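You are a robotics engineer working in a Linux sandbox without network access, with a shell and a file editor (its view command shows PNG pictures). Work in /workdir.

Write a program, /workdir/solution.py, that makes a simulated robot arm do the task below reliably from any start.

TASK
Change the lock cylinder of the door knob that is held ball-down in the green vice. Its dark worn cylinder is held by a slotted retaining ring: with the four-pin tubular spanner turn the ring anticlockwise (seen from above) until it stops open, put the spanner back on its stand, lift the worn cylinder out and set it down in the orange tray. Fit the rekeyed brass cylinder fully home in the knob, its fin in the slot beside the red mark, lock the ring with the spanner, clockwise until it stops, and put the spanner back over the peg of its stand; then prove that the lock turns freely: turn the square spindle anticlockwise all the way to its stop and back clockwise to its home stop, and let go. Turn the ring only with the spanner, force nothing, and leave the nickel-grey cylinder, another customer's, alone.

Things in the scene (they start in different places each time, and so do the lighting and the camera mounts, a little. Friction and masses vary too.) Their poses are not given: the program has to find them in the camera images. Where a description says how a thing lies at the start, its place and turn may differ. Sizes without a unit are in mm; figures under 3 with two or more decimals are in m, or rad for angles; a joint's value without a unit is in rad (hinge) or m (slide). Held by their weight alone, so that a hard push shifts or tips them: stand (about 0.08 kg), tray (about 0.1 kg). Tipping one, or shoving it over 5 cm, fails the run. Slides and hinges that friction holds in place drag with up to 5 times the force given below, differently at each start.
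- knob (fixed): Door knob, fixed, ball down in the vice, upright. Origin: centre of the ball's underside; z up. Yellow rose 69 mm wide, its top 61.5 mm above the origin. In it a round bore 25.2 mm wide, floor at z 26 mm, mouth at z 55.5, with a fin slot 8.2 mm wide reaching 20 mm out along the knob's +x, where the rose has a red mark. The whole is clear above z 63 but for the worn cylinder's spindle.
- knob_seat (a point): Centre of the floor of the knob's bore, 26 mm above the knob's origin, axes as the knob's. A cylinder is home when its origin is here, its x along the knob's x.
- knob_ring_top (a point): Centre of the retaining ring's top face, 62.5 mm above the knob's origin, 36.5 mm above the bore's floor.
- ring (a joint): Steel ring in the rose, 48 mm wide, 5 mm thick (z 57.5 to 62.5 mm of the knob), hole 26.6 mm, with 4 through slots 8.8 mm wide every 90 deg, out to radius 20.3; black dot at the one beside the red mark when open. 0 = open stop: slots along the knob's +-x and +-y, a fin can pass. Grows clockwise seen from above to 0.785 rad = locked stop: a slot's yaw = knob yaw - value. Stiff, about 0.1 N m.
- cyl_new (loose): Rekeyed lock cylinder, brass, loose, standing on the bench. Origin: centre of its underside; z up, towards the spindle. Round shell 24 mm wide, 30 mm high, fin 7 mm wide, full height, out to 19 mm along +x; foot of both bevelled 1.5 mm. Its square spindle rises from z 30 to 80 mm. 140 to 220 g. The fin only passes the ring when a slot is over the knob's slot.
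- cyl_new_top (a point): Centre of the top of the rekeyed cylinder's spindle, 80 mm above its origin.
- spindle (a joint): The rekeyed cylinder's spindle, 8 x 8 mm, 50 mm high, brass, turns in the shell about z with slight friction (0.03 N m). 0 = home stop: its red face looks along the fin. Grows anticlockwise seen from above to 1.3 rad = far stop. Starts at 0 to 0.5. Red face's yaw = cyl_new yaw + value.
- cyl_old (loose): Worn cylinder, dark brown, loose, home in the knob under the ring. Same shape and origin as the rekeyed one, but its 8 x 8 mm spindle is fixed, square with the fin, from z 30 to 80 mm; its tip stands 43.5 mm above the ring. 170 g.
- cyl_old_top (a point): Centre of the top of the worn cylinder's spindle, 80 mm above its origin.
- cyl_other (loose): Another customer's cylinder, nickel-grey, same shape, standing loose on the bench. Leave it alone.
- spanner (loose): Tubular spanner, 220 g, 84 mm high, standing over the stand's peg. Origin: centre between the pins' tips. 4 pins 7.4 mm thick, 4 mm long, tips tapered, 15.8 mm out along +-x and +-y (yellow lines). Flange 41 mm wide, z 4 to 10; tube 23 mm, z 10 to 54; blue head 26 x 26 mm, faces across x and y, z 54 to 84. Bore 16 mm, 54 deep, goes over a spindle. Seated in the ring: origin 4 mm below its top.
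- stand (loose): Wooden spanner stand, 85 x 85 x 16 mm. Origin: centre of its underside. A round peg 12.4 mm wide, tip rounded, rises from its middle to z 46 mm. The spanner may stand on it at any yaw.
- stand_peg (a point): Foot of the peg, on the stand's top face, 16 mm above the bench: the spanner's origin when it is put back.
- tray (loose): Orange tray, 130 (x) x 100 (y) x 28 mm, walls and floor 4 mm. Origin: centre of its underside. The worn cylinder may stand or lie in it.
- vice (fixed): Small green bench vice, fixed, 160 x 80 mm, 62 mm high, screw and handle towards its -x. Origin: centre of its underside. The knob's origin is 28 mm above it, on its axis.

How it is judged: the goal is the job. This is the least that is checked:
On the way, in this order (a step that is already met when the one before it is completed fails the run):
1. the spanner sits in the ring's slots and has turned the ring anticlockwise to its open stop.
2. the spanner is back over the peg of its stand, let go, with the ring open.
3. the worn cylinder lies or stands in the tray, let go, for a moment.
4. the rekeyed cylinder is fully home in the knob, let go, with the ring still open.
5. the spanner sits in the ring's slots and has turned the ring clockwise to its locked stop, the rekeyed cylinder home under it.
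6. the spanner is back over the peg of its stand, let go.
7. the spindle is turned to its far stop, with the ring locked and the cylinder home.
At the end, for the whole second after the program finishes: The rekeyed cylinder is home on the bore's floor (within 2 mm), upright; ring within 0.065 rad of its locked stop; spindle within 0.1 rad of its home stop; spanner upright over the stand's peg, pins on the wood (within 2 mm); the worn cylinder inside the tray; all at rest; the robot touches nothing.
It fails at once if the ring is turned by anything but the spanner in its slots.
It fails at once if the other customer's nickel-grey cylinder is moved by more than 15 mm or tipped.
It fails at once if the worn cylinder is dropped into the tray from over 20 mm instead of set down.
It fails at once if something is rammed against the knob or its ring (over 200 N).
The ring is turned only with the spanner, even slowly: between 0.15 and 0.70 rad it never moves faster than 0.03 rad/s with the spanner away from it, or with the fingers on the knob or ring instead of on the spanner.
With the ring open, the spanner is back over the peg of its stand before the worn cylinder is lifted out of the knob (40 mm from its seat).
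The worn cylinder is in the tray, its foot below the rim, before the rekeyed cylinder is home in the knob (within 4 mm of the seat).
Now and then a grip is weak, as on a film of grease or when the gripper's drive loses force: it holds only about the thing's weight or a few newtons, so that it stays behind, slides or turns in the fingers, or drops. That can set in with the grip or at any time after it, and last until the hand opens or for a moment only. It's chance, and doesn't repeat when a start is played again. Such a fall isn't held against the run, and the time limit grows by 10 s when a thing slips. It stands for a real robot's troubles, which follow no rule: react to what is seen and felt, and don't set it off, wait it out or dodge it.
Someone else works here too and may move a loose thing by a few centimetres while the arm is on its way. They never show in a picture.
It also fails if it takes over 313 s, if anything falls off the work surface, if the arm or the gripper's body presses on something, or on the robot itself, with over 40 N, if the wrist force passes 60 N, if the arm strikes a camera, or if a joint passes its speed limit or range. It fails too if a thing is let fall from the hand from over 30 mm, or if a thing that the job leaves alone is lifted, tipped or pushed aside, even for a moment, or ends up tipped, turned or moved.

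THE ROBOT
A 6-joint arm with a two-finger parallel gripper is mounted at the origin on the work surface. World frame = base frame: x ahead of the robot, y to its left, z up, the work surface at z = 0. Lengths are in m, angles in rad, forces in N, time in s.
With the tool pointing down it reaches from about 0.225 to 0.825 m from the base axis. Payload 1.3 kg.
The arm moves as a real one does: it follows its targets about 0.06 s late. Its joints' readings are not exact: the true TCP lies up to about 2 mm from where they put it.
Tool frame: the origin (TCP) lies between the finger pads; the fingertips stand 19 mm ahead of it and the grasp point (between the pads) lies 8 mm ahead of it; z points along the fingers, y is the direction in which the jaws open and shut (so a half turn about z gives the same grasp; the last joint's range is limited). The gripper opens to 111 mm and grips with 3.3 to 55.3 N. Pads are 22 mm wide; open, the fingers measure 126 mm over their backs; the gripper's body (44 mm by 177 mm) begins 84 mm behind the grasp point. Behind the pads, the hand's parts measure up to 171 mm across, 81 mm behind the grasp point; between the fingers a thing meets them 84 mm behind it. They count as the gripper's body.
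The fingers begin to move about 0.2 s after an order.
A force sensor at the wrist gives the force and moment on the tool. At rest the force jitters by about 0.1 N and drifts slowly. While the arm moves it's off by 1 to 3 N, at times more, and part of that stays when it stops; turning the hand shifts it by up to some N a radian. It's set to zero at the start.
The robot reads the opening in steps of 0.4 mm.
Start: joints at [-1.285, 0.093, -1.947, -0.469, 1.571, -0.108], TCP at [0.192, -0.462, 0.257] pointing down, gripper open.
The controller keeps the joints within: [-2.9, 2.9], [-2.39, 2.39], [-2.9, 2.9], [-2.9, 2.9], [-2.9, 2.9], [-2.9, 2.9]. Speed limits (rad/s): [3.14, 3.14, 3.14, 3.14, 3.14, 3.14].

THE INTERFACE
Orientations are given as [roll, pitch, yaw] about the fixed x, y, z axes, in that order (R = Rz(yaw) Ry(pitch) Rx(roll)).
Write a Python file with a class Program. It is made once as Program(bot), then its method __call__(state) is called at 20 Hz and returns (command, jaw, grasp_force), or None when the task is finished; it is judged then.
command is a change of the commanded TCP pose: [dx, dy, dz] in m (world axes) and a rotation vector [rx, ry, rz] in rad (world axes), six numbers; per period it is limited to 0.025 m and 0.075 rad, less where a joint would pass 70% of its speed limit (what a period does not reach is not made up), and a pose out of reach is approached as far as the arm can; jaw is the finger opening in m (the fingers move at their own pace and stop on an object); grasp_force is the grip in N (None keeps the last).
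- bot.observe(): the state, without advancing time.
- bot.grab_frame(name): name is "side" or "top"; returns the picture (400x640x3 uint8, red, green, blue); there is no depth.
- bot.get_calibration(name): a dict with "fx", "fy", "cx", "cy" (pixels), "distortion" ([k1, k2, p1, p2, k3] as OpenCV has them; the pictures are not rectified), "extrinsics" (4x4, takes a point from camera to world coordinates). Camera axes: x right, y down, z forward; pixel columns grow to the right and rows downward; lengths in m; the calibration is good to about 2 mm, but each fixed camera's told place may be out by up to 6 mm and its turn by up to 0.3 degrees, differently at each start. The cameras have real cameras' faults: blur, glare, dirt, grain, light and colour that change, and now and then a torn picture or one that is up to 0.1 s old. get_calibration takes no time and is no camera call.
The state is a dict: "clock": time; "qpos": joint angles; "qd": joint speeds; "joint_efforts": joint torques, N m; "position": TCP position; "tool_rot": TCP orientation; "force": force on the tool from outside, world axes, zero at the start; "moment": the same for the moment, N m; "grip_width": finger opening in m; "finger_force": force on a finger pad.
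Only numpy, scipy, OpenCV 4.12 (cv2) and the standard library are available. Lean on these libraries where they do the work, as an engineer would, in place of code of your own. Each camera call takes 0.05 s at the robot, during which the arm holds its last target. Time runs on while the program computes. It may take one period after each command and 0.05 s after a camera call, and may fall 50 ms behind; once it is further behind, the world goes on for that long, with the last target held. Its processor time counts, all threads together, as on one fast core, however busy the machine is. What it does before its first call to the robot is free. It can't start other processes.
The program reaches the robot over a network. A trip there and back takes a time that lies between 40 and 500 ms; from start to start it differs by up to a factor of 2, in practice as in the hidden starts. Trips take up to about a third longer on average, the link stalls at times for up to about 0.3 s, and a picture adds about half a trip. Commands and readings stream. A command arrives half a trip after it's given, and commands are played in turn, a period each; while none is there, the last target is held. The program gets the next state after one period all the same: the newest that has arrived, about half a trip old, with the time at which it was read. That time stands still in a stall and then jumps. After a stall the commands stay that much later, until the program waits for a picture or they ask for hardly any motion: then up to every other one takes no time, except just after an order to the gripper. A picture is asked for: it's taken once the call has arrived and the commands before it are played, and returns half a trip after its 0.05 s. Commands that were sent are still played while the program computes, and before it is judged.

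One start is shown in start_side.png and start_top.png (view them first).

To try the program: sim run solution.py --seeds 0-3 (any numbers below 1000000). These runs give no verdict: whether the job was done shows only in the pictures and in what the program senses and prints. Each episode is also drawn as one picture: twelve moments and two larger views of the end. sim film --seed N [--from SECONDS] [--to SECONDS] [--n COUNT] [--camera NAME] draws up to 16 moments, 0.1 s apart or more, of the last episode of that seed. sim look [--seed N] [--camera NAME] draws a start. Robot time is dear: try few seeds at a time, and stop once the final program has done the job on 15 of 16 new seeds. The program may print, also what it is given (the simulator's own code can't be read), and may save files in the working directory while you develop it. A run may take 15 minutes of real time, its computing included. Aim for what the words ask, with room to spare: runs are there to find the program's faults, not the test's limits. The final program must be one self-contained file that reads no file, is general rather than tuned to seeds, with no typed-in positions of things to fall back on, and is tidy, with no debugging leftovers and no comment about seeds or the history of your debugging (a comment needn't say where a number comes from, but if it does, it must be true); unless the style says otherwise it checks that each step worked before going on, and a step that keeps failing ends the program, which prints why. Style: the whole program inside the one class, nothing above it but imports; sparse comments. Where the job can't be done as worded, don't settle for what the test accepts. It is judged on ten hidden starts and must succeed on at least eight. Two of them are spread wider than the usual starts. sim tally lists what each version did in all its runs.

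```bash
cd /workdir; ls -la; sim --help; sim run --help; sim film --help; sim look --help; nproc; python3 -V
```

View /workdir/start_side.png

View /workdir/start_top.png

```text
total 724
drwxr-xr-x  3 agent agent   4096 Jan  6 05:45 .
drwxr-xr-x 23 root  root    4096 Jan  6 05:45 ..
drwxr-xr-x  2 agent agent   4096 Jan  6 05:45 pics
-rw-r--r--  1 agent agent 339068 Jan  1  1970 start_side.png
-rw-r--r--  1 agent agent 385957 Jan  1  1970 start_top.png
usage: sim [-h] {run,look,film,tally} ...

positional arguments:
  {run,look,film,tally}

options:
  -h, --help            show this help message and exit
usage: sim run [-h] [--seeds SEEDS] [--film] program

positional arguments:
  program

options:
  -h, --help     show this help message and exit
  --seeds SEEDS
  --film
usage: sim film [-h] [--seed SEED] [--from START] [--to STOP] [--n N]
                [--camera CAMERA]

options:
  -h, --help       show this help message and exit
  --seed SEED
  --from START
  --to STOP
  --n N
  --camera CAMERA
usage: sim look [-h] [--seed SEED] [--camera CAMERA]

options:
  -h, --help       show this help message and exit
  --seed SEED
  --camera CAMERA
4
Python 3.13.15
```

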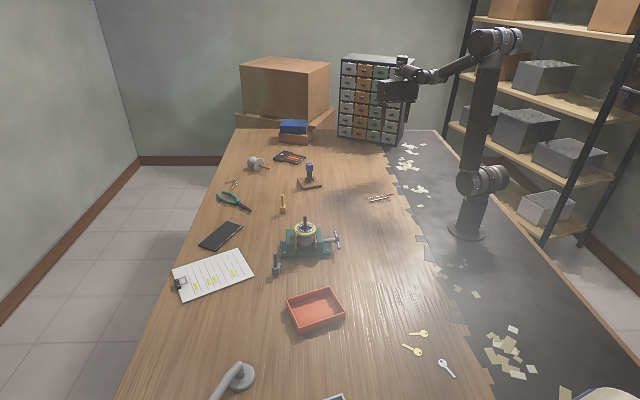

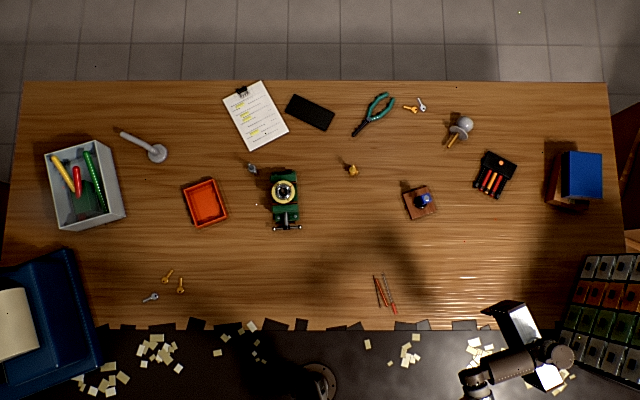

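```bash
cd /workdir; mkdir -p dev data; cat > dev/grab.py <<'E'
import numpy as np, cv2, pickle, time, os
class Program:
    def __init__(s,bot):
        s.bot=bot
    def __call__(s,st):
        b=s.bot
        d={'cal':{n:b.get_calibration(n) for n in('top','side')},'top':[],'side':[],'st':st}
        for i in range(6):
            for n in('top','side'):
                d[n].append(b.grab_frame(n))
        print(st, b.observe()['clock'], d['cal'])
        k='%.5f'%d['cal']['top']['extrinsics'][0][3]
        print('KEY',k)
        pickle.dump(d,open('/workdir/data/g_%s.pkl'%k,'wb'))
        return None
E
time sim run dev/grab.py --seeds 0-1; ls data pics; sim tally
python3 -c "
import cv2
for n,b in (('top',(170,140,450,250)),('side',(230,150,370,340))):
    i=cv2.imread('start_%s.png'%n)[b[1]:b[3],b[0]:b[2]]
    cv2.imwrite('pics/z_%s.png'%n,cv2.resize(i,None,fx=5,fy=5,interpolation=cv2.INTER_CUBIC))
"
```

View /workdir/pics/z_top.png

View /workdir/pics/z_side.png

```text
seed 0: ran (8.74 s)
  peaks (forces smoothed over 0.04 s; joint_speed as a share of its limit): {'wrist_N': 1.88, 'joint_speed': 0.02}
  printed:
    {'clock': 0.0, 'qpos': array([-1.28526895,  0.10392817, -1.95384022, -0.45963297,  1.57320893,
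           -0.10760604]), 'qd': array([ 0.00442718, -0.03946491,  0.04942706, -0.06361935, -0.00548092,
           -0.00089693]), 'joint_efforts': array([ 2.72318993e-02, -1.05335766e+01,  8.07867207e+00, -1.85697618e+00,
           -6.69287032e-03,  1.33507663e-02]), 'position': array([ 0.19092613, -0.45800014,  0.24747791]), 'tool_rot': array([-3.13625714,  0.02692182, -1.17762407]), 'force': array([0., 0., 0.]), 'moment': array([-8.17357953e-05, -1.15004875e-03,  6.95676450e-04]), 'finger_force': 0.0, 'grip_width': 0.111168} 7.225 {'top': {'fx': 391.97, 'fy': 391.51, 'cx': 324.31, 'cy': 203.04, 'distortion': array([-5.293e-02,  5.821e-02,  7.000e-05,  2.400e-04, -1.911e-02]), 'extrinsics': array([[-0.00731306, -0.98739605,  0.15809984,  0.34675838],
           [-0.99997163,  0.00693546, -0.00293993, -0.02309605],
           [ 0.00180638, -0.15811686, -0.98741875,  1.23002589],
           [ 0.        ,  0.        ,  0.        ,  1.        ]])}, 'side': {'fx': 344.30555555555554, 'fy': 344.30555555555554, 'cx': 319.5, 'cy': 199.5, 'distortion': array([-0.,  0.,  0.,  0.,  0.]), 'extrinsics': array([[-0.99809978,  0.01616511, -0.05946019,  0.59713951],
           [ 0.05904394,  0.52691889, -0.84786219,  0.94555735],
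           [ 0.01762491, -0.84976183, -0.52687208,  0.70342465],
           [ 0.        ,  0.        ,  0.        ,  1.        ]])}}
    KEY 0.34676
seed 1: ran (5.53 s)
  peaks (forces smoothed over 0.04 s; joint_speed as a share of its limit): {'wrist_N': 1.88, 'joint_speed': 0.02}
  printed:
    {'clock': 0.0, 'qpos': array([-1.28526756,  0.10392945, -1.95384216, -0.45963436,  1.57320932,
           -0.10760235]), 'qd': array([ 0.00346001, -0.03878312,  0.04963334, -0.06309547, -0.00278958,
            0.00032342]), 'joint_efforts': array([  0.03445331, -10.57724448,   8.09515384,  -1.85203075,
             0.03010584,   0.03104125]), 'position': array([ 0.19092674, -0.4579995 ,  0.24747661]), 'tool_rot': array([-3.13625665,  0.02692362, -1.17762636]), 'force': array([0., 0., 0.]), 'moment': array([0.01332972, 0.00888597, 0.00502278]), 'finger_force': 0.0, 'grip_width': 0.111168} 4.1417 {'top': {'fx': 391.97, 'fy': 391.51, 'cx': 324.31, 'cy': 203.04, 'distortion': array([-5.293e-02,  5.821e-02,  7.000e-05,  2.400e-04, -1.911e-02]), 'extrinsics': array([[-1.99146634e-02, -9.85809687e-01,  1.66681335e-01,
             3.29252357e-01],
           [-9.99793210e-01,  2.03221545e-02,  7.39324188e-04,
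            -1.25235017e-02],
           [-4.11615680e-03, -1.66632144e-01, -9.86010540e-01,
             1.25108529e+00],
           [ 0.00000000e+00,  0.00000000e+00,  0.00000000e+00,
             1.00000000e+00]])}, 'side': {'fx': 344.30555555555554, 'fy': 344.30555555555554, 'cx': 319.5, 'cy': 199.5, 'distortion': array([-0.,  0.,  0.,  0.,  0.]), 'extrinsics': array([[-0.99612751,  0.06180855, -0.06252745,  0.59670621],
           [ 0.08585742,  0.53069975, -0.84320003,  0.95988626],
           [-0.01893367, -0.84530319, -0.53395134,  0.71784299],
           [ 0.        ,  0.        ,  0.        ,  1.        ]])}}
    KEY 0.32925
2 run
data:
g_0.32925.pkl
g_0.34676.pkl

pics:
version 1, dev/grab.py: 2 runs, on seeds 0-1; peak wrist force 2 N, highest fall 0 mm, largest shift of a thing to be left alone 0 mm
The program as it stands hasn't run.

real	0m17.717s
user	0m0.035s
sys	0m0.004s
```

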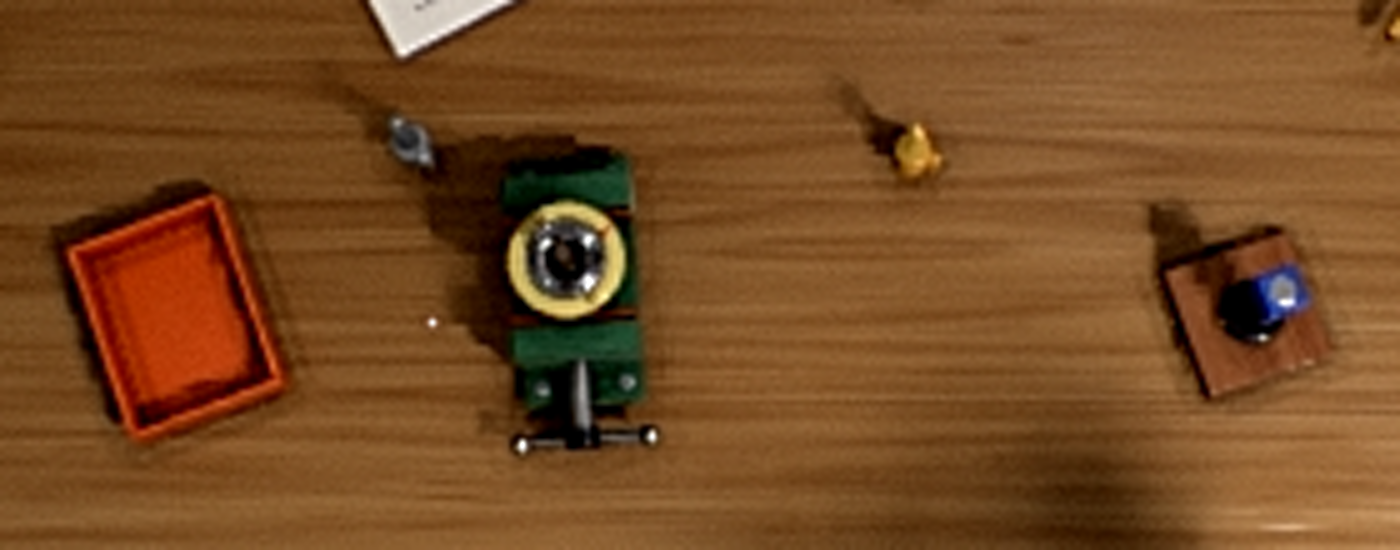

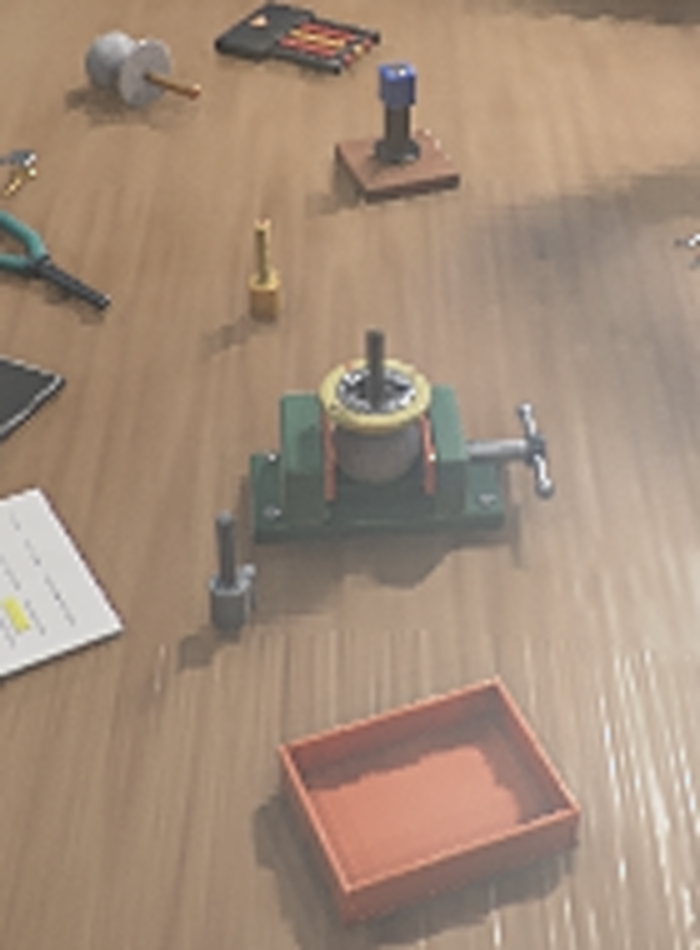

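```bash
cd /workdir; sed -i 's/range(6)/range(3)/; /print(st,/d' dev/grab.py; sim run dev/grab.py --seeds 2-15 > data/log.txt; mv data/g_0.34676.pkl data/s0.pkl; mv data/g_0.32925.pkl data/s1.pkl
python3 - <<'E'
import re,os,pickle,cv2,numpy as np
t=open('data/log.txt').read()
for s,d,k in re.findall(r'seed (\d+): ran \(([\d.]+) s\).*?KEY ([\d.]+)',t,re.S):
    os.rename('data/g_%s.pkl'%k,'data/s%s.pkl'%s); print(s,d)
for n in('top','side'):
  for h in (0,1):
    I=[pickle.load(open('data/s%d.pkl'%s,'rb'))[n][0][:,:,::-1] for s in range(8*h,8*h+8)]
    I.append(I[0]*0)
    cv2.imwrite('pics/all_%s%d.png'%(n,h),np.vstack([np.hstack(I[i:i+3]) for i in range(0,9,3)]))
E
```

View /workdir/pics/all_top0.png

View /workdir/pics/all_side0.png

View /workdir/pics/all_top1.png

```text
2 4.03
3 4.0
4 3.58
5 4.43
6 3.58
7 4.6
8 4.15
9 4.78
10 4.9
11 4.52
12 5.12
13 5.01
14 3.44
15 4.76
```

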